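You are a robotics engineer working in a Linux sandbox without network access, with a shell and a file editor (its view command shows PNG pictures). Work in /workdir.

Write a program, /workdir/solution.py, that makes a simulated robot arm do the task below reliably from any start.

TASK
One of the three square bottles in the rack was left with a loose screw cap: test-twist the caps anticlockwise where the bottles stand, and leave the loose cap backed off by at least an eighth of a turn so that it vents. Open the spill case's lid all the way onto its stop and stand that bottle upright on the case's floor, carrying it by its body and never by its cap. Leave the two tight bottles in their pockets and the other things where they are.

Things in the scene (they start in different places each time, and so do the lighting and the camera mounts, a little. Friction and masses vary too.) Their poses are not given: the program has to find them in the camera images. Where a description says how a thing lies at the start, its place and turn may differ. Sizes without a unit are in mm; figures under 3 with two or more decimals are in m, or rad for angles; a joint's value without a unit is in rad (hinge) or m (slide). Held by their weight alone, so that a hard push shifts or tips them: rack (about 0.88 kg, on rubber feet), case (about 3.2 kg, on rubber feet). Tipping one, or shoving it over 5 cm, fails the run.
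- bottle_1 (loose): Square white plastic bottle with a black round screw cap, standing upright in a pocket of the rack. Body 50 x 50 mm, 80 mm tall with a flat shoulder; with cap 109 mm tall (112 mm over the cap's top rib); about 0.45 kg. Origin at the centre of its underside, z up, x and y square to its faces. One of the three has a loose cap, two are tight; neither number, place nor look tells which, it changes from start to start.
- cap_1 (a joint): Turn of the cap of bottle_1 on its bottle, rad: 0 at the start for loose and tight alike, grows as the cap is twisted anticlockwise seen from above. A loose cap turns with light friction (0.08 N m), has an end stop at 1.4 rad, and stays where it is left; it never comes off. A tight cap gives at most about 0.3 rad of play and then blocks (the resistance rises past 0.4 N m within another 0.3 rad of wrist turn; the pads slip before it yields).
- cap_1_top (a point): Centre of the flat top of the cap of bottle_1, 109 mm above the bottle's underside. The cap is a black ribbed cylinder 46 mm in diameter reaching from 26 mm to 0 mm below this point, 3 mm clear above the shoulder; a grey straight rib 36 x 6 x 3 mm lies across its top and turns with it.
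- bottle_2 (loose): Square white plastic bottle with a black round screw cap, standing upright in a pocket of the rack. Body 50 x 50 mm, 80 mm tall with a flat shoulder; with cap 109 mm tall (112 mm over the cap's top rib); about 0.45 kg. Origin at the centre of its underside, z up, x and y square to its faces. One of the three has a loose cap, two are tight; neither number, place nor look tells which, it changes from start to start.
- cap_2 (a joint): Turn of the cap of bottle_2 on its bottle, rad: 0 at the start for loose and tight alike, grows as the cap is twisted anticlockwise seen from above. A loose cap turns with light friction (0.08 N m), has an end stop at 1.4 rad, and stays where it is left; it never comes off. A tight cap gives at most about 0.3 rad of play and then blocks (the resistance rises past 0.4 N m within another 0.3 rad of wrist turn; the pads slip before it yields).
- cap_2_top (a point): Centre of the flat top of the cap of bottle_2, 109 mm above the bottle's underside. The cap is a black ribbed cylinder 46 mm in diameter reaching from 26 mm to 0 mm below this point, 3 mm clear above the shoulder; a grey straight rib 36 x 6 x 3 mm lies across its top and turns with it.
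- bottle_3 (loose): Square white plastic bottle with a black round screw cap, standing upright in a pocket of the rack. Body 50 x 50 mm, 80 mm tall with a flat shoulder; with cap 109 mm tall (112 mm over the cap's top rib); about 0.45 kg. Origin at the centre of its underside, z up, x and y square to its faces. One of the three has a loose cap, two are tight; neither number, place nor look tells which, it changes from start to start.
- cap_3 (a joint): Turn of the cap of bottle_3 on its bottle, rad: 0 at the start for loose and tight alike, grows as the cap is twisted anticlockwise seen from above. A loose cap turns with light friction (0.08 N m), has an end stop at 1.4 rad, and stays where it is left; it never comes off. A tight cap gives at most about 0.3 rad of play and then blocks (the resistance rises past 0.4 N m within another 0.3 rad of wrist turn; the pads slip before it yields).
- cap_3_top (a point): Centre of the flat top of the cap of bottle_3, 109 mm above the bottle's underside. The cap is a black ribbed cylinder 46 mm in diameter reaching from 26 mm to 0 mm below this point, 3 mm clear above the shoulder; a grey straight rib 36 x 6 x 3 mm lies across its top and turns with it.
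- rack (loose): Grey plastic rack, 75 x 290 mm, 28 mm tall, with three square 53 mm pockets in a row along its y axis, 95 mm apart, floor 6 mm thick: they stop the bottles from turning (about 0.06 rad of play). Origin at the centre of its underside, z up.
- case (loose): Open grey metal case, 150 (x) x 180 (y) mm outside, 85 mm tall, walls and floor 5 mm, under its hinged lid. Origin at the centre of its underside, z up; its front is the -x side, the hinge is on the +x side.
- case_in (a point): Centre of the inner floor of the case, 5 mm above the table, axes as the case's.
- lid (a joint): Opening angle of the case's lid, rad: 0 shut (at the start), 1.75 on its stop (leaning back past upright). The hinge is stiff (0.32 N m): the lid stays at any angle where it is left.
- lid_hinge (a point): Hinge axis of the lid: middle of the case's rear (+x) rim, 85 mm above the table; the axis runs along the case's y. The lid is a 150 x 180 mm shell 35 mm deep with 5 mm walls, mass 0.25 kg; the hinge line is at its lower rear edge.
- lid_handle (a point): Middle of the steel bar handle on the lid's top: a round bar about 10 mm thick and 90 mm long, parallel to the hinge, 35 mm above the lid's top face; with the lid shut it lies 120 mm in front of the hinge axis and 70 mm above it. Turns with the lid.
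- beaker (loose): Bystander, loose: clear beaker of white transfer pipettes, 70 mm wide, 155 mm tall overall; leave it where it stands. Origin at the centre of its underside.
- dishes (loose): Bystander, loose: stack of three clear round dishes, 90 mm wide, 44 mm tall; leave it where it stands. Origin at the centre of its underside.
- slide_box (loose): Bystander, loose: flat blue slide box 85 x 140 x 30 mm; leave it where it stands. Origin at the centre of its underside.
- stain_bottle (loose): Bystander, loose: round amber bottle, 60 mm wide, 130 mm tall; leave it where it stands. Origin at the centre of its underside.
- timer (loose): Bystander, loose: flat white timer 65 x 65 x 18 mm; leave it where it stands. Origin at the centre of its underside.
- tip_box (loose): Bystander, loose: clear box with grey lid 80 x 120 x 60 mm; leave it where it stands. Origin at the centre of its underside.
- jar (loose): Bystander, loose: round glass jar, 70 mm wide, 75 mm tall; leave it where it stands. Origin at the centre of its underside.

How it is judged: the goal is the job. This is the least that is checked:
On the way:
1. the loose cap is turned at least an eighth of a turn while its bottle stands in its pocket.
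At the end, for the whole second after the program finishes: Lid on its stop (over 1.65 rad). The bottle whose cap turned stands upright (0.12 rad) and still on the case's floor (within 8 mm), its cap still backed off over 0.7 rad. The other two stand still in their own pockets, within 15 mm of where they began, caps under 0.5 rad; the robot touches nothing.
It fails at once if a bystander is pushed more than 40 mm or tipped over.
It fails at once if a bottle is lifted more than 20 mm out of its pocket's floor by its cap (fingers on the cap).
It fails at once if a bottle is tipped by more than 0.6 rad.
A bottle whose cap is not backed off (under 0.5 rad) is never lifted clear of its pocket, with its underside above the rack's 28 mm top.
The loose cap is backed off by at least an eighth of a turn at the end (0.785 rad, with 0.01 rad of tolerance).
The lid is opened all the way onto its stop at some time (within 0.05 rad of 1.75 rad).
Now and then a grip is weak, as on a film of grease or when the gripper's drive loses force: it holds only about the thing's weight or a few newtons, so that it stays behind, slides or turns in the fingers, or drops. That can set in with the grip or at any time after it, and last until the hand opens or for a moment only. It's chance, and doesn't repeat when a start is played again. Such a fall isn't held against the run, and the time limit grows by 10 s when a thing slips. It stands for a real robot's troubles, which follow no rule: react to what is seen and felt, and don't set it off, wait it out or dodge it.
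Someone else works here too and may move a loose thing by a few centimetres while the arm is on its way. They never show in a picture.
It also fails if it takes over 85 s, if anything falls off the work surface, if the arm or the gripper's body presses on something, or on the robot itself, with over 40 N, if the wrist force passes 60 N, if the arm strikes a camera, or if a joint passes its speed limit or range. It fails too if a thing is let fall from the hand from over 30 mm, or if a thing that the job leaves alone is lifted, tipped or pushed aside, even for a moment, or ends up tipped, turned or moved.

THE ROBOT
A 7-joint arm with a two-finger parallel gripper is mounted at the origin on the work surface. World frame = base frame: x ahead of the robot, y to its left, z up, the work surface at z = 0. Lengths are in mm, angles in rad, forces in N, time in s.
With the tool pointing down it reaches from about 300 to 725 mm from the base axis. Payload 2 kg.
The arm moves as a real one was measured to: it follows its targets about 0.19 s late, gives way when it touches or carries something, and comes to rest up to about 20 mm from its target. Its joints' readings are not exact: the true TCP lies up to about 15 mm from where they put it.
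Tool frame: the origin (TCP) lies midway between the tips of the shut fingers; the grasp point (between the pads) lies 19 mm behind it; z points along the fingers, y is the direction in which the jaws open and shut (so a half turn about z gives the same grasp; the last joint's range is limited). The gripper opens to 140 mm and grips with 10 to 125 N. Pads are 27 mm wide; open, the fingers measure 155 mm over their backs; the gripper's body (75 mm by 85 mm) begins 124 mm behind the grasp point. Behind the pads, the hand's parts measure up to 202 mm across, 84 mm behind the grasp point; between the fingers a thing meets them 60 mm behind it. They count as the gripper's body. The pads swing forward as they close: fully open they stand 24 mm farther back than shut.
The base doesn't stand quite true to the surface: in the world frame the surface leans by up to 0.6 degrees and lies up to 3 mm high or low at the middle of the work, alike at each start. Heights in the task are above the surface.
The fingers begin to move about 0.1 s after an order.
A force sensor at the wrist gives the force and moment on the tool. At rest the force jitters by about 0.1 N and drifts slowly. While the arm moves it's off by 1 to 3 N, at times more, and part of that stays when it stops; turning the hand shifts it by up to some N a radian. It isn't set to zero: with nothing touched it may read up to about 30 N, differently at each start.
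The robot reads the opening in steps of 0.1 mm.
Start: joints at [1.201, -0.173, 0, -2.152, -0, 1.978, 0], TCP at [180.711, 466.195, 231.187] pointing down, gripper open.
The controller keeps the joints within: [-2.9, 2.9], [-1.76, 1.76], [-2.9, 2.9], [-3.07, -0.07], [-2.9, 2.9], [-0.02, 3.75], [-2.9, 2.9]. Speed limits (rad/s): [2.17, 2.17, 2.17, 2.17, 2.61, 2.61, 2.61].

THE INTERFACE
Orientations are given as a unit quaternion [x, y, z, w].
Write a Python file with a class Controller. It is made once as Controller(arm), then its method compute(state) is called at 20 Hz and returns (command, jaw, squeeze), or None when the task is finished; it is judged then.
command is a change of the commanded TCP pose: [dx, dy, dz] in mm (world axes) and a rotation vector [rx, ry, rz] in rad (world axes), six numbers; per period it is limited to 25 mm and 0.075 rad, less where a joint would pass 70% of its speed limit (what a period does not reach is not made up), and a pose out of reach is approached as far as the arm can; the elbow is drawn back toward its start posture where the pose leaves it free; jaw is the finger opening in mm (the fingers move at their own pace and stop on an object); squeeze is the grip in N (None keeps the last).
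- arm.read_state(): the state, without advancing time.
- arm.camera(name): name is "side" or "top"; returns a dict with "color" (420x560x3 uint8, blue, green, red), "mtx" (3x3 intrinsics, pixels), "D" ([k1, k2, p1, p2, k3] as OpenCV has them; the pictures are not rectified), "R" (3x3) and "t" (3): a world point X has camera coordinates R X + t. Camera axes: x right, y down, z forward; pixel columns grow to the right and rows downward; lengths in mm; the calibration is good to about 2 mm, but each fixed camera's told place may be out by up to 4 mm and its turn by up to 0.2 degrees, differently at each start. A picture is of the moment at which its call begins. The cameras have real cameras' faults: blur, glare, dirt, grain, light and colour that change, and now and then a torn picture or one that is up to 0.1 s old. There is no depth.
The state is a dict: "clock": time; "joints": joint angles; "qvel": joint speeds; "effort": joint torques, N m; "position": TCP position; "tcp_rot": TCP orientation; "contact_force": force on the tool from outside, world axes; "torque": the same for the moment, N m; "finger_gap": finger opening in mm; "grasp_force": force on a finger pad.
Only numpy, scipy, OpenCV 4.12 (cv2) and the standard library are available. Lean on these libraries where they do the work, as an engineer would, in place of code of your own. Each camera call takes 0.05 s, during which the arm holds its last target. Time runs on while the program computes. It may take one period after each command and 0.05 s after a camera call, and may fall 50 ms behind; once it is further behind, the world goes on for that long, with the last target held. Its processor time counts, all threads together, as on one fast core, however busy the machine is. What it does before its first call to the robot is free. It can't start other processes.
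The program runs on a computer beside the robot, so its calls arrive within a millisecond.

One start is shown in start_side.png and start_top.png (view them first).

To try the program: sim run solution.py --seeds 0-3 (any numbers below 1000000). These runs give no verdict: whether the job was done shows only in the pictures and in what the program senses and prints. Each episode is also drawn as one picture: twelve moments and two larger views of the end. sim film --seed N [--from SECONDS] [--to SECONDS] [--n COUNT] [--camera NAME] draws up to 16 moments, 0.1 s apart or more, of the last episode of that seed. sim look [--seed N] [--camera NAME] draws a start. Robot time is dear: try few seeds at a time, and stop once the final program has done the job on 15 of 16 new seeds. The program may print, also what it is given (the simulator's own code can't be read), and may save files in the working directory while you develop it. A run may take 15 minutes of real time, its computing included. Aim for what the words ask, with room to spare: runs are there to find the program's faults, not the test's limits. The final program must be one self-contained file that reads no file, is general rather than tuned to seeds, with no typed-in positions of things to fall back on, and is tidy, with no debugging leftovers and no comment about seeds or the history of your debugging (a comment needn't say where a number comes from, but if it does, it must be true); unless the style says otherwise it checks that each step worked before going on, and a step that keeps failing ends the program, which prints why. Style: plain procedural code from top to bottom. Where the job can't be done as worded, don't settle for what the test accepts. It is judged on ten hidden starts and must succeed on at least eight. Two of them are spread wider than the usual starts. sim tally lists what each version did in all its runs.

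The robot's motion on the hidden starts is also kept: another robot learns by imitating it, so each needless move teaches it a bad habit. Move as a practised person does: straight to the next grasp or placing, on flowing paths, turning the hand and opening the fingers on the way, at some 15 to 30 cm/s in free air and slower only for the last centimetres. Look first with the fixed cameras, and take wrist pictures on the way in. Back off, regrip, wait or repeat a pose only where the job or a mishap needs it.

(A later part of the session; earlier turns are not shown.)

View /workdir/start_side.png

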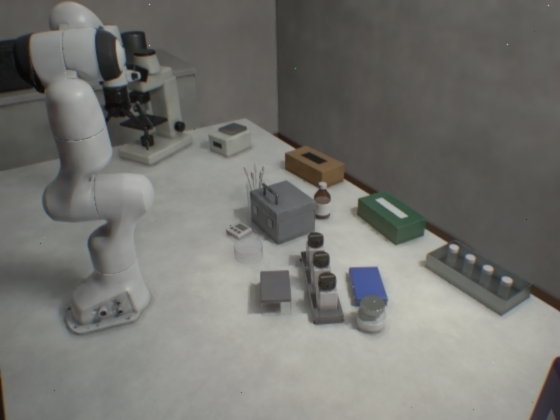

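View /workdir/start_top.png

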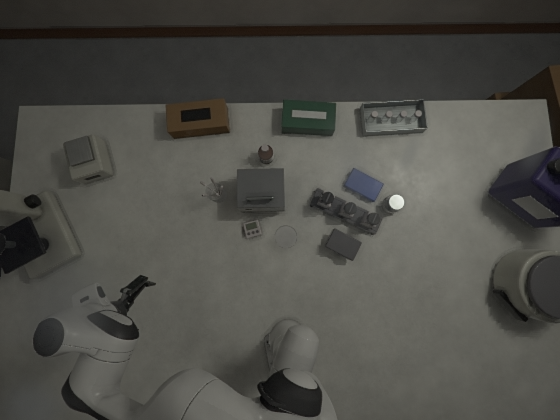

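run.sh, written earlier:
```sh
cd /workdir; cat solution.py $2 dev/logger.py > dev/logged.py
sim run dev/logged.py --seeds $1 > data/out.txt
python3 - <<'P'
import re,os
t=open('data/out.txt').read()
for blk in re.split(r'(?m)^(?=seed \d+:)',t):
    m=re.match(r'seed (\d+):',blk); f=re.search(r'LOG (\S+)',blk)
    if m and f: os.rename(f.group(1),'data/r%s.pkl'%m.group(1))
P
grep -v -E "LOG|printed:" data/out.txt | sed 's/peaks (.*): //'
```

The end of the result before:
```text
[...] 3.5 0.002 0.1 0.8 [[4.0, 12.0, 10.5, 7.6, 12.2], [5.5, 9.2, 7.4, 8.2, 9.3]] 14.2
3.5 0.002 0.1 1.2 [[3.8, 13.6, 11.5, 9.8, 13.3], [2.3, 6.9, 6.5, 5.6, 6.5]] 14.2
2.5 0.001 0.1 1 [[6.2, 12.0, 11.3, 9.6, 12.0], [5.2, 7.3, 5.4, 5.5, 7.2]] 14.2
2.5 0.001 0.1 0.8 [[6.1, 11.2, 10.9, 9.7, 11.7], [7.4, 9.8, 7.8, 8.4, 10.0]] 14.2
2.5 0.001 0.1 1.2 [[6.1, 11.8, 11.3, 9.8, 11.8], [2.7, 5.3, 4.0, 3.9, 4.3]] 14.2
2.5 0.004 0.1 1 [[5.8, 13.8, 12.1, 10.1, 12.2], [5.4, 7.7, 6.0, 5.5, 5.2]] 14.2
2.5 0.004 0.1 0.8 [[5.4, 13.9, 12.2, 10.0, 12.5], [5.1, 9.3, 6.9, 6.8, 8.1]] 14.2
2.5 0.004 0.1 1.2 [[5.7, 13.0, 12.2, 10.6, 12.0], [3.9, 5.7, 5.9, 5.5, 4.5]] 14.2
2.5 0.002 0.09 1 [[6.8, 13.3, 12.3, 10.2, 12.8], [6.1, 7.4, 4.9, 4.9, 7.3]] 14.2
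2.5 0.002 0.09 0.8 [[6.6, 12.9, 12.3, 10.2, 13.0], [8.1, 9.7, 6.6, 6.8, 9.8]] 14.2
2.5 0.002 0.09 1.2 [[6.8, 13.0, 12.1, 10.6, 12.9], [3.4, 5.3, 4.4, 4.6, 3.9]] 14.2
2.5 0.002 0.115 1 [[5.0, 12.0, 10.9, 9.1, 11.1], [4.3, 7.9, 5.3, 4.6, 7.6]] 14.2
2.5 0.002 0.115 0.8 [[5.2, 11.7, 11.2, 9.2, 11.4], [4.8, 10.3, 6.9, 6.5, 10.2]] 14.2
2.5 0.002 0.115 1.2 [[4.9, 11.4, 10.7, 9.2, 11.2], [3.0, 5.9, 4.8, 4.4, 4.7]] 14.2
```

```bash
cd /workdir; sed -e '/^for k,eps,lag/,$d' dev/offline.py > dev/offbase.py; cat dev/offbase.py - > /tmp/o.py <<'E'
np.set_printoptions(precision=1,suppress=True,linewidth=200)
for k in (0,2.5):
    S={};exec(src.replace('2.5 * (point - 0.1 *',f'{k} * (point - 0.12 *'),S)
    a=Arm(1);r=S['make_robot'](a)
    for t in ([450,200,135,0,0,1.57],[600,-60,94,0,0,-.2]):
        S['plan_arch'](r,np.array(t,float),max(135,t[2]+45));print([(s.change,round(s.start,2),round(s.time,2)) for s in r.strokes]);i=0;n=0
        while n<10:
            p=r.point;n+=not r.strokes
            for c in S['tick'](r): e=r.point-.12*(r.point-p)/.05-r.pose;a.do(c[0])
            i+=1
            if i%4==0: print('%.2f'%a.t,r.point,e*[1,1,1,100,100,100],r.trim*[1,1,1,100,100,100],r.sliding)
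E
OMP_NUM_THREADS=1 python3 /tmp/o.py
```

```text
[(array([ 269.5, -265.7,   -0. ,    0. ,   -0. ,    0.4]), 0, np.float64(2.1)), (array([  0. ,   0. , -93.4,   0. ,   0. ,   0. ]), 1.35, np.float64(1.07))]
0.20 [186.5 459.8 228.4  -0.    0.    1.2] [-0.4  0.4  0.   0.  -0.  -0.1] [0. 0. 0. 0. 0. 0.] [-1.  -1.  -1.  -1.  -0.9  0.4 -1. ]
0.40 [203.9 442.6 228.4  -0.    0.    1.2] [ 2.5 -2.   3.2  0.5 -0.5 -0.3] [0. 0. 0. 0. 0. 0.] [-1. -1. -1. -1. -1.  1. -1.]
0.60 [231.1 415.7 228.4  -0.    0.    1.3] [ 0.6 -3.4  4.8  0.1 -0.6 -0.2] [0. 0. 0. 0. 0. 0.] [-1. -1. -1. -1. -1.  1. -1.]
0.80 [265.9 381.5 228.4  -0.    0.    1.3] [-0.8 -2.3  4.  -0.1 -0.4 -0.2] [0. 0. 0. 0. 0. 0.] [-1. -1. -1. -1. -1.  1. -1.]
1.00 [305.  342.9 228.4  -0.    0.    1.4] [-1.3 -1.2  3.  -0.4 -0.4 -0.2] [0. 0. 0. 0. 0. 0.] [-1.  -1.  -1.  -1.  -1.   0.6 -1. ]
1.20 [345.  303.5 228.4  -0.    0.    1.4] [-1.3 -0.3  2.8 -0.6 -0.4 -0.2] [0. 0. 0. 0. 0. 0.] [-1.  -1.  -1.  -0.9 -1.  -0.2 -1. ]
1.40 [382.4 266.6 227.9  -0.    0.    1.5] [ 1.5  1.6  5.1 -0.6 -0.7 -0.2] [0. 0. 0. 0. 0. 0.] [-1.   1.  -1.   1.  -1.  -0.2 -1. ]
1.60 [413.8 235.7 216.4  -0.    0.    1.5] [ 1.6 -0.2  1.4 -1.3 -0.5 -0.1] [0. 0. 0. 0. 0. 0.] [-1.   1.  -1.   0.5 -0.9  1.  -1. ]
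1.80 [436.5 213.3 193.4  -0.    0.    1.6] [-3.2 -0.7 -2.2 -1.3  0.6 -0.1] [0. 0. 0. 0. 0. 0.] [-1.  1. -1. -1.  1.  1. -1.]
2.00 [448.4 201.5 166.4  -0.    0.    1.6] [-2.1 -0.5  1.3 -0.7 -0.  -0.2] [0. 0. 0. 0. 0. 0.] [-1.   1.  -0.2 -1.   1.   1.  -1. ]
2.20 [450.  200.  144.6   0.    0.    1.6] [-2.8  1.8  5.3 -0.2 -0.3 -0.2] [0. 0. 0. 0. 0. 0.] [-1.  1.  1. -1.  1.  1. -1.]
2.40 [450.  200.  135.1   0.    0.    1.6] [-0.1 -0.2  7.5  0.2 -0.3 -0.3] [0. 0. 0. 0. 0. 0.] [-1.  1.  1. -1.  1.  1. -1.]
2.60 [450.  200.  135.    0.    0.    1.6] [ 1.1 -0.8  9.9  0.3 -0.3 -0.3] [0. 0. 0. 0. 0. 0.] [-1.  1.  1. -1.  1.  1. -1.]
2.80 [450.  200.  135.    0.    0.    1.6] [ 0.8 -0.4  9.6  0.3 -0.3 -0.1] [0. 0. 0. 0. 0. 0.] [-1.  1.  1. -1.  1.  1. -1.]
[(array([ 0.,  0., 10.,  0.,  0.,  0.]), 2.95, np.float64(0.37)), (array([ 150. , -260. ,   -0. ,    0. ,    0. ,   -1.8]), 2.95, np.float64(2.38)), (array([  0.,   0., -51.,   0.,   0.,  -0.]), 4.9, np.float64(0.79))]
3.15 [452.6 195.5 140.6   0.    0.    1.5] [ 0.4 -0.1  9.6  0.2 -0.2  0.2] [0. 0. 0. 0. 0. 0.] [-1.  -1.   1.   1.   0.8 -1.   1. ]
3.35 [460.2 182.3 145.    0.    0.    1.4] [ 1.  -1.6 10.7  0.1 -0.2 -0.7] [0. 0. 0. 0. 0. 0.] [-1.  -0.1  1.   1.   1.  -1.   1. ]
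3.55 [472.3 161.4 145.    0.    0.    1.3] [-2.1 -2.1  1.4 -0.3  0.6 -0.4] [0. 0. 0. 0. 0. 0.] [-1.   1.   0.5  1.   1.  -1.   1. ]
3.75 [488.  134.1 145.    0.    0.    1.1] [ 0.1 -1.7  3.3 -0.2  0.4 -0.3] [0. 0. 0. 0. 0. 0.] [-1.  1. -1.  1.  1. -1.  1.]
3.95 [506.3 102.4 145.    0.    0.    0.9] [ 0.5 -0.7  4.8 -0.2  0.2  0.1] [0. 0. 0. 0. 0. 0.] [-1.  1. -1.  1.  1. -1.  1.]
4.15 [525.9  68.5 145.    0.    0.    0.7] [-0.3  0.1  4.1 -0.2  0.4  0.5] [0. 0. 0. 0. 0. 0.] [-1.  1. -1.  1.  1. -1.  1.]
4.35 [545.4  34.7 145.    0.    0.    0.4] [-0.6  0.6  3.7 -0.2  0.4  0.8] [0. 0. 0. 0. 0. 0.] [-1.  1. -1.  1.  1. -1.  1.]
4.55 [563.5   3.3 145.    0.    0.    0.2] [-0.8  1.2  3.8 -0.1  0.4  0.9] [0. 0. 0. 0. 0. 0.] [-1.  1. -1.  1.  1. -1.  1.]
4.75 [579.  -23.5 145.    0.    0.    0. ] [-1.2  1.6  4.  -0.   0.4  0.9] [0. 0. 0. 0. 0. 0.] [-1.  1. -1.  1.  1. -1.  1.]
4.95 [590.7 -43.8 144.5   0.    0.   -0.1] [-1.6  1.8  4.9  0.1  0.3  0.9] [0. 0. 0. 0. 0. 0.] [-1.   1.   0.3  1.   1.  -1.   1. ]
5.15 [597.8 -56.3 133.4   0.    0.   -0.2] [-2.4  2.   3.3  0.1  0.5  0.7] [0. 0. 0. 0. 0. 0.] [-1.  1.  1.  1.  1.  1.  1.]
5.35 [600.  -60.  114.    0.    0.   -0.2] [-3.2  1.  -1.2 -0.1  0.6  0.4] [0. 0. 0. 0. 0. 0.] [-1.   1.   1.  -1.   1.   1.   0.9]
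5.55 [600.  -60.   97.9   0.    0.   -0.2] [-2.7  1.   2.5 -0.   0.2  0.9] [0. 0. 0. 0. 0. 0.] [-1.   1.   1.  -1.   1.   1.   0.3]
5.75 [600.  -60.   94.    0.    0.   -0.2] [ 0.7 -1.   9.5 -0.  -0.4  0.6] [0. 0. 0. 0. 0. 0.] [-1.   0.8  1.  -1.  -1.   1.   1. ]
5.95 [600.  -60.   94.    0.    0.   -0.2] [ 1.1 -1.  11.5 -0.1 -0.5  0.5] [0. 0. 0. 0. 0. 0.] [-1.   0.1  1.  -1.  -1.   1.   1. ]
6.15 [600.  -60.   94.    0.    0.   -0.2] [ 0.9 -0.7 10.6 -0.1 -0.3  0.2] [0. 0. 0. 0. 0. 0.] [-1.  -0.5  1.  -1.  -1.   1.   1. ]
[(array([ 269.5, -265.7,   -0. ,    0. ,   -0. ,    0.4]), 0, np.float64(2.1)), (array([  0. ,   0. , -93.4,   0. ,   0. ,   0. ]), 1.35, np.float64(1.07))]
0.20 [186.5 459.8 228.4  -0.    0.    1.2] [-0.4  0.3  0.   0.  -0.  -0. ] [-0.4  0.4  0.  -0.  -0.  -0.1] [-1.  -1.  -1.  -1.  -0.8  0.4 -1. ]
0.40 [203.9 442.6 228.4  -0.    0.    1.2] [ 2.9 -2.4  3.1  0.5 -0.5 -0.3] [ 0.6 -0.4  0.9  0.1 -0.1 -0.1] [-1. -1. -1. -1. -1.  1. -1.]
0.60 [231.1 415.7 228.4  -0.    0.    1.3] [-0.5 -2.6  3.8  0.  -0.3 -0.1] [ 1.1 -1.9  2.8  0.2 -0.4 -0.2] [-1.  -1.  -1.  -1.  -1.   0.7 -1. ]
0.80 [265.9 381.5 228.4  -0.    0.    1.3] [-2.5 -0.2  0.4 -0.5  0.1  0.1] [ 0.1 -2.3  3.7  0.1 -0.4 -0.2] [-1.  -1.  -1.  -1.  -1.  -0.6 -1. ]
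1.00 [305.  342.9 228.4  -0.    0.    1.4] [-1.8  0.5 -1.2 -0.7  0.4 -0. ] [-1.  -2.2  3.3 -0.2 -0.2 -0.2] [-1. -1. -1. -1. -1. -1. -1.]
1.20 [345.  303.5 228.4  -0.    0.    1.4] [-0.5  1.1  0.2 -0.4  0.2 -0. ] [-1.5 -1.7  3.  -0.5 -0.1 -0.2] [-1.  -1.  -1.  -0.6 -1.  -1.  -1. ]
1.40 [382.4 266.6 227.9  -0.    0.    1.5] [ 2.7  2.2  2.7 -0.4 -0.3 -0.1] [-0.9 -0.9  3.9 -0.6 -0.1 -0.2] [-1.   1.  -1.   1.  -1.  -0.8 -1. ]
1.60 [413.8 235.7 216.4  -0.    0.    1.5] [ 1.5 -0.2 -2.1 -0.8  0.   0.1] [ 0.3 -0.5  4.3 -1.  -0.2 -0.2] [-1.   1.  -1.   0.6 -1.   1.  -1. ]
1.80 [436.5 213.3 193.4  -0.    0.    1.6] [-3.4 -0.5 -6.2 -0.3  0.7  0.3] [-0.6 -0.9  1.4 -1.3  0.  -0.1] [-1.  1. -1. -1.  1.  1. -1.]
2.00 [448.4 201.5 166.4  -0.    0.    1.6] [-1.2  0.5  0.8  0.6 -0.1 -0.1] [-2.  -0.7  0.2 -1.1  0.2 -0.1] [-1.   1.  -0.2 -1.   1.   1.  -1. ]
2.20 [450.  200.  144.6   0.    0.    1.6] [ 0.1  2.5  6.2  1.  -0.6 -0.2] [-1.8 -0.1  2.6 -0.7 -0.1 -0.2] [-1.  1.  1. -1.  1.  1. -1.]
2.40 [450.  200.  135.1   0.    0.    1.6] [ 1.8 -0.5  4.3  0.7 -0.2 -0.2] [-1.3  0.5  5.3 -0.2 -0.3 -0.3] [-1.  1.  1. -1.  1.  1. -1.]
2.60 [450.  200.  135.    0.    0.    1.6] [ 2.1 -1.4  4.   0.4 -0.  -0. ] [-0.2 -0.3  7.3 -0.  -0.3 -0.3] [-1.   0.5  1.   0.5  1.  -0.7 -1. ]
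2.80 [450.  200.  135.    0.    0.    1.6] [-0.1  0.1  2.1  0.2  0.2  0.3] [ 0.3 -0.4  8.9  0.1 -0.3 -0.2] [-1.   0.2  1.   1.   1.  -1.  -1. ]
[(array([ 0.,  0., 10.,  0.,  0.,  0.]), 2.95, np.float64(0.37)), (array([ 150. , -260. ,   -0. ,    0. ,    0. ,   -1.8]), 2.95, np.float64(2.38)), (array([  0.,   0., -51.,   0.,   0.,  -0.]), 4.9, np.float64(0.79))]
3.15 [452.6 195.5 140.6   0.    0.    1.5] [-2.1 -0.6 -1.9 -0.   0.2  0.4] [-1.5 -0.6  7.4  0.2 -0.1  0.2] [-1.  -1.   1.   1.   0.9 -1.   1. ]
3.35 [460.2 182.3 145.    0.    0.    1.4] [ 1.8 -1.4  2.  -0.  -0.2 -1. ] [-1.3 -1.2  8.1  0.2 -0.1 -0.2] [-1.  -0.3  1.   1.   1.  -1.   1. ]
3.55 [472.3 161.4 145.    0.    0.    1.3] [-0.4 -0.5 -5.7 -0.4  0.6 -0.1] [-0.9 -1.7  6.4  0.  -0.  -0.4] [-1.   1.   0.5  1.   1.  -0.4  1. ]
3.75 [488.  134.1 145.    0.    0.    1.1] [ 1.2 -0.1 -3.2 -0.3  0.2  0.2] [-0.8 -1.7  4.  -0.2  0.2 -0.3] [-1.   1.  -1.   1.   1.  -0.1  1. ]
3.95 [506.3 102.4 145.    0.    0.    0.9] [ 1.9  0.8  1.2  0.  -0.3  0.4] [ 0.3 -1.5  4.  -0.2  0.1 -0.2] [-1.  1. -1.  1.  1. -1.  1.]
4.15 [525.9  68.5 145.    0.    0.    0.7] [-0.9  1.4  0.4  0.   0.2  0.6] [ 0.3 -0.9  4.5 -0.2  0.1  0.1] [-1.  1. -1.  1.  1. -1.  1.]
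4.35 [545.4  34.7 145.    0.    0.    0.4] [-1.1  1.2 -0.9  0.   0.3  0.6] [-0.3 -0.2  4.2 -0.2  0.3  0.4] [-1.  1. -1.  1.  1. -1.  1.]
4.55 [563.5   3.3 145.    0.    0.    0.2] [-0.5  1.1 -0.4  0.1  0.1  0.4] [-0.6  0.3  3.8 -0.2  0.4  0.6] [-1.  1. -1.  1.  1. -1.  1.]
4.75 [579.  -23.5 145.    0.    0.    0. ] [-0.4  1.   0.4  0.1 -0.   0.2] [-0.8  0.9  3.9 -0.1  0.4  0.8] [-1.  1. -1.  1.  1. -1.  1.]
4.95 [590.7 -43.8 144.5   0.    0.   -0.1] [-0.7  0.7  1.2  0.2 -0.1  0. ] [-1.1  1.3  4.2 -0.   0.3  0.8] [-1.   1.   0.3  1.   1.  -1.   1. ]
5.15 [597.8 -56.3 133.4   0.    0.   -0.2] [-1.2  0.6 -1.1  0.1  0.1 -0.1] [-1.6  1.6  4.7  0.1  0.3  0.8] [-1.  1.  1.  1.  1.  1.  1.]
5.35 [600.  -60.  114.    0.    0.   -0.2] [-1.8 -0.7 -6.2 -0.2  0.3 -0.3] [-2.2  1.4  2.3 -0.   0.4  0.7] [-1.  1.  1. -1.  1.  1.  1.]
5.55 [600.  -60.   97.9   0.    0.   -0.2] [-0.3 -0.4  0.7 -0.  -0.2  0.2] [-3.1  1.4  0.8 -0.1  0.5  0.7] [-1.   1.   1.  -1.   0.9  1.   0.2]
5.75 [600.  -60.   94.    0.    0.   -0.2] [ 4.6 -2.4 10.   0.  -1.  -0.1] [-1.4  0.5  4.3 -0.1  0.1  0.7] [-1.  -0.2  1.   0.2 -1.   0.3  1. ]
5.95 [600.  -60.   94.    0.    0.   -0.2] [ 1.7 -1.5  6.6 -0.1 -0.2 -0.1] [ 0.3 -0.6  8.7 -0.1 -0.2  0.7] [-1. -1.  1.  1. -1. -1.  1.]
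6.15 [600.  -60.   94.    0.    0.   -0.2] [-3.1 -0.5 -5.9 -0.3  1.  -0.4] [-0.7 -1.   7.9 -0.2  0.1  0.6] [-1.  -0.4  1.   0.8 -1.  -0.9  1. ]
```

```bash
cd /workdir; python3 - <<'E'
s=open('solution.py').read()
a,b=s.index('    velocity = (point - robot.point)'),s.index('    change[:3] /=')
s=s[:a]+'''    elapsed = max(now - robot.ticked_at, PERIOD)
    velocity = (point - robot.point) / elapsed
    speeding_up = (velocity - robot.velocity) / elapsed
    robot.point, robot.velocity, robot.ticked_at = point, velocity, now
    if free:
        limit = np.repeat([25.0, 0.06], 3)
        correction = np.clip(2.5 * (point - 0.12 * velocity - robot.pose), -limit, limit)
        robot.trim = np.clip(robot.trim + correction * PERIOD, -limit, limit)
        velocity = velocity + correction
    change = point + robot.trim + lead(robot, velocity, speeding_up) - robot.sent
'''+s[b:]
s=s.replace("point - 0.12 * velocity - robot.pose","point - 0.12 * velocity + 0.004 * speeding_up - robot.pose")
s=s.replace("def lead(robot, velocity):","def lead(robot, velocity, speeding_up):").replace("joints' damping and friction","joints' inertia, damping and friction")
s=s.replace("    return J @ np.linalg.solve(","    drag += JOINT_INERTIA * (inverse @ speeding_up) + J.T @ (TOOL_INERTIA * speeding_up)\n    return J @ np.linalg.solve(")
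s=s.replace("ELBOW_RETURN =","JOINT_INERTIA = 0.075\nTOOL_INERTIA = np.repeat([0.7e-6, 0.0], 3)\nELBOW_RETURN =")
s=s.replace("strokes=[], point=pose,\n                           ","strokes=[], point=pose,\n                           velocity=np.zeros(6), ")
s=s.replace("robot.strokes, robot.goal, robot.point = [], robot.pose.copy(), robot.pose","robot.strokes, robot.goal, robot.point, robot.velocity = [], robot.pose.copy(), robot.pose, np.zeros(6)")
open('solution.py','w').write(s)
E
cat dev/offbase.py - > /tmp/o.py <<'E'
import itertools
from multiprocessing import Pool
def ev(a):
    prof,k,m,eps=a
    res=[]
    for fs in (1,.85,1.15):
        t=src.replace('2.5 * (point',f'{k} * (point').replace('/ 0.002',f'/ {eps}')
        t=t.replace('np.repeat([0.7e-6, 0.0], 3)',f'np.array({m})*1e-6')
        if prof: t=t.replace("points -= np.outer(1 + np.cos(np.pi * np.clip((times - s.start) / s.time, 0, 1)), s.change) / 2","u=np.clip((times - s.start) / s.time, 0, 1); points -= np.outer("+["","1-u**3*(10-15*u+6*u*u)","(1-u)**3*(1+3*u)"][prof]+", s.change)")
        S={};exec(t,S)
        ar=Arm(fs);r=S['make_robot'](ar);out=[]
        for t in ([450,200,135,0,0,1.57],[600,-60,94,0,0,-.2],[570,-150,94,0,0,-.2],[535,-240,94,0,0,-.2],[535,-240,52,0,0,-.2]):
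            S['plan_arch'](r,np.array(t,float),max(135,t[2]+45))
            while r.strokes:
                for c in S['tick'](r): ar.do(c[0])
            e=[]
            for c in S['wait'](r,1.0): ar.do(c[0]);e.append(np.linalg.norm((r.goal-r.pose)[:3]))
            out.append([max(e[2:8]),max(e[8:])])
        res.append(np.mean(out,0).round(1).tolist())
    return np.sum(res).round(1),a,res
R=Pool(4).map(ev,list(itertools.product((0,1,2),(1.5,2.5),([0]*6,[.7,.7,.7,0,0,0],[.2,.3,.7,0,0,0],[.2,.3,1.1,0,0,0]),(.001,.003))))
for r in sorted(R)[:14]+sorted(R)[-2:]: print(r)
E
OMP_NUM_THREADS=1 python3 /tmp/o.py
```

```text
(np.float64(9.6), (2, 1.5, [0.2, 0.3, 1.1, 0, 0, 0], 0.001), [[1.6, 1.5], [2.0, 2.3], [1.3, 0.9]])
(np.float64(10.3), (2, 2.5, [0.2, 0.3, 1.1, 0, 0, 0], 0.001), [[1.7, 1.7], [1.8, 2.2], [1.7, 1.2]])
(np.float64(11.8), (2, 1.5, [0.2, 0.3, 1.1, 0, 0, 0], 0.003), [[1.9, 1.9], [2.6, 2.5], [1.6, 1.3]])
(np.float64(12.1), (0, 1.5, [0.2, 0.3, 1.1, 0, 0, 0], 0.001), [[2.2, 1.6], [2.7, 2.6], [1.8, 1.2]])
(np.float64(12.7), (0, 2.5, [0.2, 0.3, 1.1, 0, 0, 0], 0.001), [[2.3, 1.9], [2.6, 2.1], [2.3, 1.5]])
(np.float64(13.4), (2, 2.5, [0.2, 0.3, 1.1, 0, 0, 0], 0.003), [[2.2, 2.4], [2.3, 2.3], [2.0, 2.2]])
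(np.float64(14.3), (0, 1.5, [0.2, 0.3, 1.1, 0, 0, 0], 0.003), [[2.6, 2.2], [3.2, 2.5], [2.1, 1.7]])
(np.float64(15.7), (1, 1.5, [0.2, 0.3, 1.1, 0, 0, 0], 0.001), [[3.3, 1.8], [3.6, 2.7], [2.8, 1.5]])
(np.float64(16.2), (2, 1.5, [0.7, 0.7, 0.7, 0, 0, 0], 0.001), [[3.1, 2.5], [3.3, 2.9], [2.9, 1.5]])
(np.float64(16.5), (2, 1.5, [0.2, 0.3, 0.7, 0, 0, 0], 0.001), [[3.2, 2.5], [3.4, 2.9], [2.9, 1.6]])
(np.float64(16.7), (0, 1.5, [0.7, 0.7, 0.7, 0, 0, 0], 0.001), [[3.3, 2.0], [3.8, 3.0], [3.0, 1.6]])
(np.float64(17.0), (0, 2.5, [0.2, 0.3, 1.1, 0, 0, 0], 0.003), [[2.9, 2.9], [3.3, 2.6], [2.7, 2.6]])
(np.float64(17.8), (0, 1.5, [0.2, 0.3, 0.7, 0, 0, 0], 0.001), [[3.7, 2.1], [4.2, 3.0], [3.3, 1.5]])
(np.float64(18.7), (1, 2.5, [0.2, 0.3, 1.1, 0, 0, 0], 0.001), [[3.9, 2.1], [4.0, 3.1], [3.7, 1.9]])
(np.float64(49.9), (1, 2.5, [0, 0, 0, 0, 0, 0], 0.001), [[9.4, 7.3], [9.0, 8.2], [9.3, 6.7]])
(np.float64(53.5), (1, 2.5, [0, 0, 0, 0, 0, 0], 0.003), [[10.3, 7.9], [10.0, 8.2], [10.3, 6.8]])
```

```bash
cd /workdir; python3 - <<'E'
s=open('solution.py').read()
s=s.replace('2.5 * (point','2.0 * (point').replace('/ 0.002','/ 0.001').replace('np.repeat([0.7e-6, 0.0], 3)','np.array([0.2e-6, 0.3e-6, 1.15e-6, 0, 0, 0])')
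s=s.replace("        points -= np.outer(1 + np.cos(np.pi * np.clip((times - s.start) / s.time, 0, 1)), s.change) / 2","        done = np.clip((times - s.start) / s.time, 0, 1)\n        points -= np.outer((1 - done) ** 3 * (1 + 3 * done), s.change)")
s=s.replace("def path_at(robot, times):\n",'def path_at(robot, times):\n    """The path\'s points at the given times. Every stroke starts briskly and ends gently."""\n')
s=s.replace("[0.24, 0.26, 0.26, 0.21, 0.82, 0.38, 0.38]","[0.23, 0.25, 0.25, 0.2, 0.8, 0.37, 0.37]").replace("/ 210,","/ 195,")
open('solution.py','w').write(s)
E
cat > dev/plot.py <<'E'
import sys; sys.path.insert(0,'/workdir/dev')
from ident import *
log,pics=pickle.load(open(f'/workdir/data/r{sys.argv[1]}.pkl','rb'))
if len(sys.argv)>2: log=[l for l in log if float(sys.argv[2])<=l['st']['clock']<=float(sys.argv[3])]
g=lambda k:np.array([l['st'][k] for l in log]);t=g('clock');P=g('position');ref=np.array([l['point'] for l in log]);po=np.array([l['pose'] for l in log])
e=np.array([np.interp(t-.12,t,ref[:,i]) for i in range(6)]).T-np.c_[P,po[:,3:]]
v=np.linalg.norm(np.gradient(P,t,axis=0),axis=1);c=np.array([l['cmd'][0] for l in log])
plot(t-t[0],[('x-550,y,z-150',300,(P-[550,0,150]).T),('speed',400,[v]),('err',15,e[:,:3].T),('roterr',.06,e[:,3:].T),('cmd',25,c[:,:3].T),('F',12,(g('contact_force')-g('contact_force')[0]).T),('T',2,(g('torque')-g('torque')[0]).T),('gap, grip',90,[g('finger_gap'),g('grasp_force')])],'/workdir/pics/x.png',H=160)
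E
bash dev/run.sh 16; python3 dev/plot.py 16
```

View /workdir/pics/x.png

```text
seed 16: ran (12.82 s, 0.22 s of it while the program computed)
  {'wrist_N': 27.96, 'joint_speed': 0.52}
    touch 3.8 w10.0 off -5.8 miss -6.3 [-13.7   4.6  -5.1]
    swing 5.9 1.111 1.195 False
    lid seen 1.16
    lid seen 1.21
    lid seen 1.31
    lid seen 1.26
    lid seen 1.21
    Stopped: the lid does not open onto its stop
seed 16 drawn, picture: /workdir/pics/film_31_16.png
1 run
```

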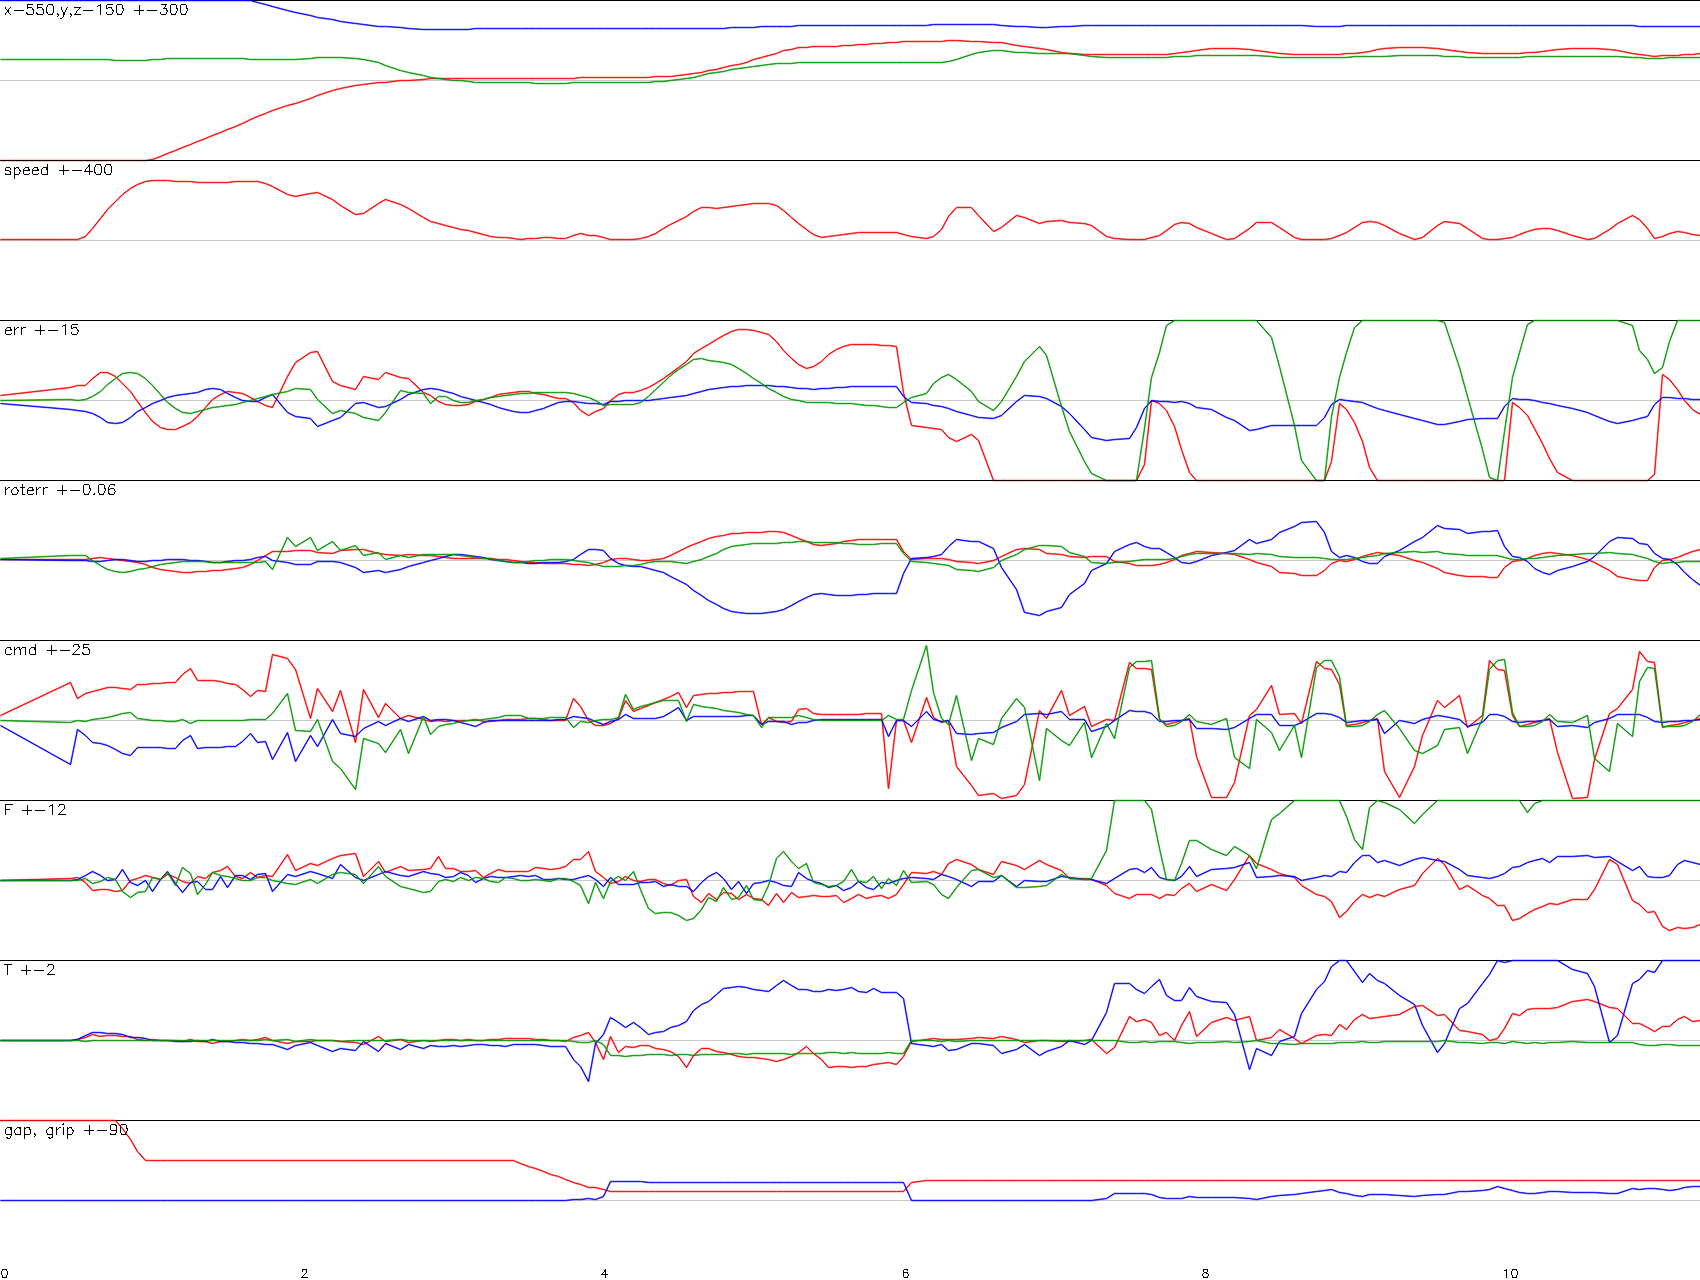

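```bash
cd /workdir; python3 - <<'E'
s=open('solution.py').read()
def rep(a,b):
    global s
    assert s.count(a)==1,(a,s.count(a)); s=s.replace(a,b)
rep('def lead(','''def elbow_bend(pose):
    """How far the elbow is from straight. Near full stretch it is the joint that limits the speed."""
    hand = hand_rotation(pose).as_matrix()[:, 2]
    outward = unit(pose[:3] * [1, 1, 0])
    wrist = pose[:3] - 351 * hand - 88 * unit(outward - hand * (outward @ hand)) - 333 * UP
    return np.arccos(min(1.0, (wrist @ wrist - 327 ** 2 - 393 ** 2) / (2 * 327 * 393)))


def lead(''')
rep('''    change[:3] /= max(1.0, np.linalg.norm(change[:3]) / 24.5)
    change[3:] /= max(1.0, np.linalg.norm(change[3:]) / 0.07)
''','''    change[:3] /= max(1.0, np.linalg.norm(change[:3]) / 24.5)
    change[3:] /= max(1.0, np.linalg.norm(change[3:]) / 0.07)
    joint_steps = np.linalg.pinv(jacobian(robot.state)) @ change
    joint_steps[3] = elbow_bend(robot.sent + change) - elbow_bend(robot.sent)
    change /= max(1.0, np.abs(joint_steps / JOINT_STEP_LIMIT).max())
''')
rep('ELBOW_RETURN = 0.72\n','ELBOW_RETURN = 0.72\nJOINT_STEP_LIMIT = 0.62 * PERIOD * np.repeat([2.17, 2.61], [4, 3])\n')
rep('''/ 0.85)
''','''/ 0.85)
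    time = max(time, 0.1 + abs(elbow_bend(robot.goal + change) - elbow_bend(robot.goal)) ** 0.5 * 1.7)
''')
rep('''def aim(robot, thing, point, turn):
    """The upright hand pose that brings the fingertips to a point of a thing."""
    return np.r_[to_world(thing.pose, point) - robot.offset, 0.0, 0.0, thing.pose[2] + turn]''','''def aim(robot, thing, point, turn, lean=0.0):
    """The hand pose with the fingertips at a point of a thing; leaning, they point along the thing's x."""
    tilt = -lean * turn_z(thing.pose[2])[:2, 1]
    return np.r_[to_world(thing.pose, point) - robot.offset, tilt, thing.pose[2] + turn]''')
s=s.replace('aim(robot, thing, point, turn)','aim(robot, thing, point, turn, lean)')
rep('jaw, clear_z, open_case=None):','jaw, clear_z, open_case=None, lean=0.0):')
rep('REACH = 725.0','REACH = 715.0')
rep('''    while angle < end + 0.3 and not felt_stop and (end == LID_STOP or reached < end):''','''    while not felt_stop and angle < (end + 0.3 if end == LID_STOP else end):''')
rep("max(0.27, 3.0 * (end - 0.06 - reached))","max(0.3, 3.5 * (end - 0.03 - reached))")
a,b=s.index('def pull_lid'),s.index('def open_lid')
s=s[:a]+'''def lid_lean(case):
    """How far the hand leans to work the lid: not at all if it can follow the handle all the way upright."""
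    handle, rim = (np.linalg.norm(to_world(case.pose, on_lid(p, LID_STOP))[:2]) for p in (HANDLE, LID_RIM))
    return 0.0 if handle < REACH else np.clip((rim - 640) / 400, 0.03, 0.35)


def pull_lid(robot, case, angle):
    """Swing the lid by its handle: onto the stop if that is within reach, else far enough to be pushed."""
    lean = lid_lean(case)
    end, jaw = (1.25, 30) if lean else (LID_STOP, 22)
    tips = on_lid(HANDLE, angle) - (20 - 12 * lean) * turn_y(-lean)[:, 2]
    felt_stop = False
    if (yield from reach(robot, case, tips, QUARTER, 44, tips[2] + 52, lean=lean)):
        if (yield from grip(robot, BAR_WIDTH, 20, 0)):
            angle, felt_stop = yield from swing_lid(robot, case, HANDLE, angle, end, True)
        yield from let_go(robot, jaw)
    return angle, felt_stop


def push_lid(robot, case, angle):
    """Push the raised lid by its rim onto the stop, with the back of a finger."""
    run_up, lean = angle - 0.13, lid_lean(case)
    tips = on_lid(LID_RIM, run_up) - turn_y(-lean) @ [robot.jaw / 2 + 7.5, 0, 21]
    if not (yield from reach(robot, case, tips, QUARTER, robot.jaw, OVER_LID_Z + 3 + 20 * lean, lean=lean)):
        return angle, False
    reached, felt_stop = yield from swing_lid(robot, case, LID_RIM, run_up, LID_STOP, False)
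    stroke(robot, -(8 + 20 * lean) * turn_z(case.pose[2])[:, 0], 0.35)
    yield from wait(robot, 0.2, free=False)
    return reached, felt_stop


'''+s[b:]
rep('''        limit = np.repeat([25.0, 0.06], 3)
''','''        limit = np.repeat([40.0, 0.1], 3)
''')
open('solution.py','w').write(s)
E
bash dev/run.sh 16; python3 dev/plot.py 16
```

View /workdir/pics/x.png

```text
seed 16: ran (28.39 s, 0.19 s of it while the program computed)
  {'wrist_N': 8.28, 'joint_speed': 0.45}
    touch 3.8 w10.0 off -4.3 miss -6.7 [-14.1   4.5  -5.1]
    swing 5.6 1.226 1.264 False
    lid seen 1.23
    swing 9.2 1.774 1.834 True
    lid seen 1.72
    touch 15.8 w46.0 off -16.3 miss -15.5 [ -1.7  18.6 -10.4]
    touch 18.0 w46.0 off -5.3 miss -7.2 [  1.7  26.2 -13.6]
    twist 20.3 1.428 True
    touch 21.8 w50.0 off -6.3 miss -6.6 [ -4.9  26.2 -13.6]
    carry 26.0 True
seed 16 drawn, picture: /workdir/pics/film_32_16.png
1 run
```

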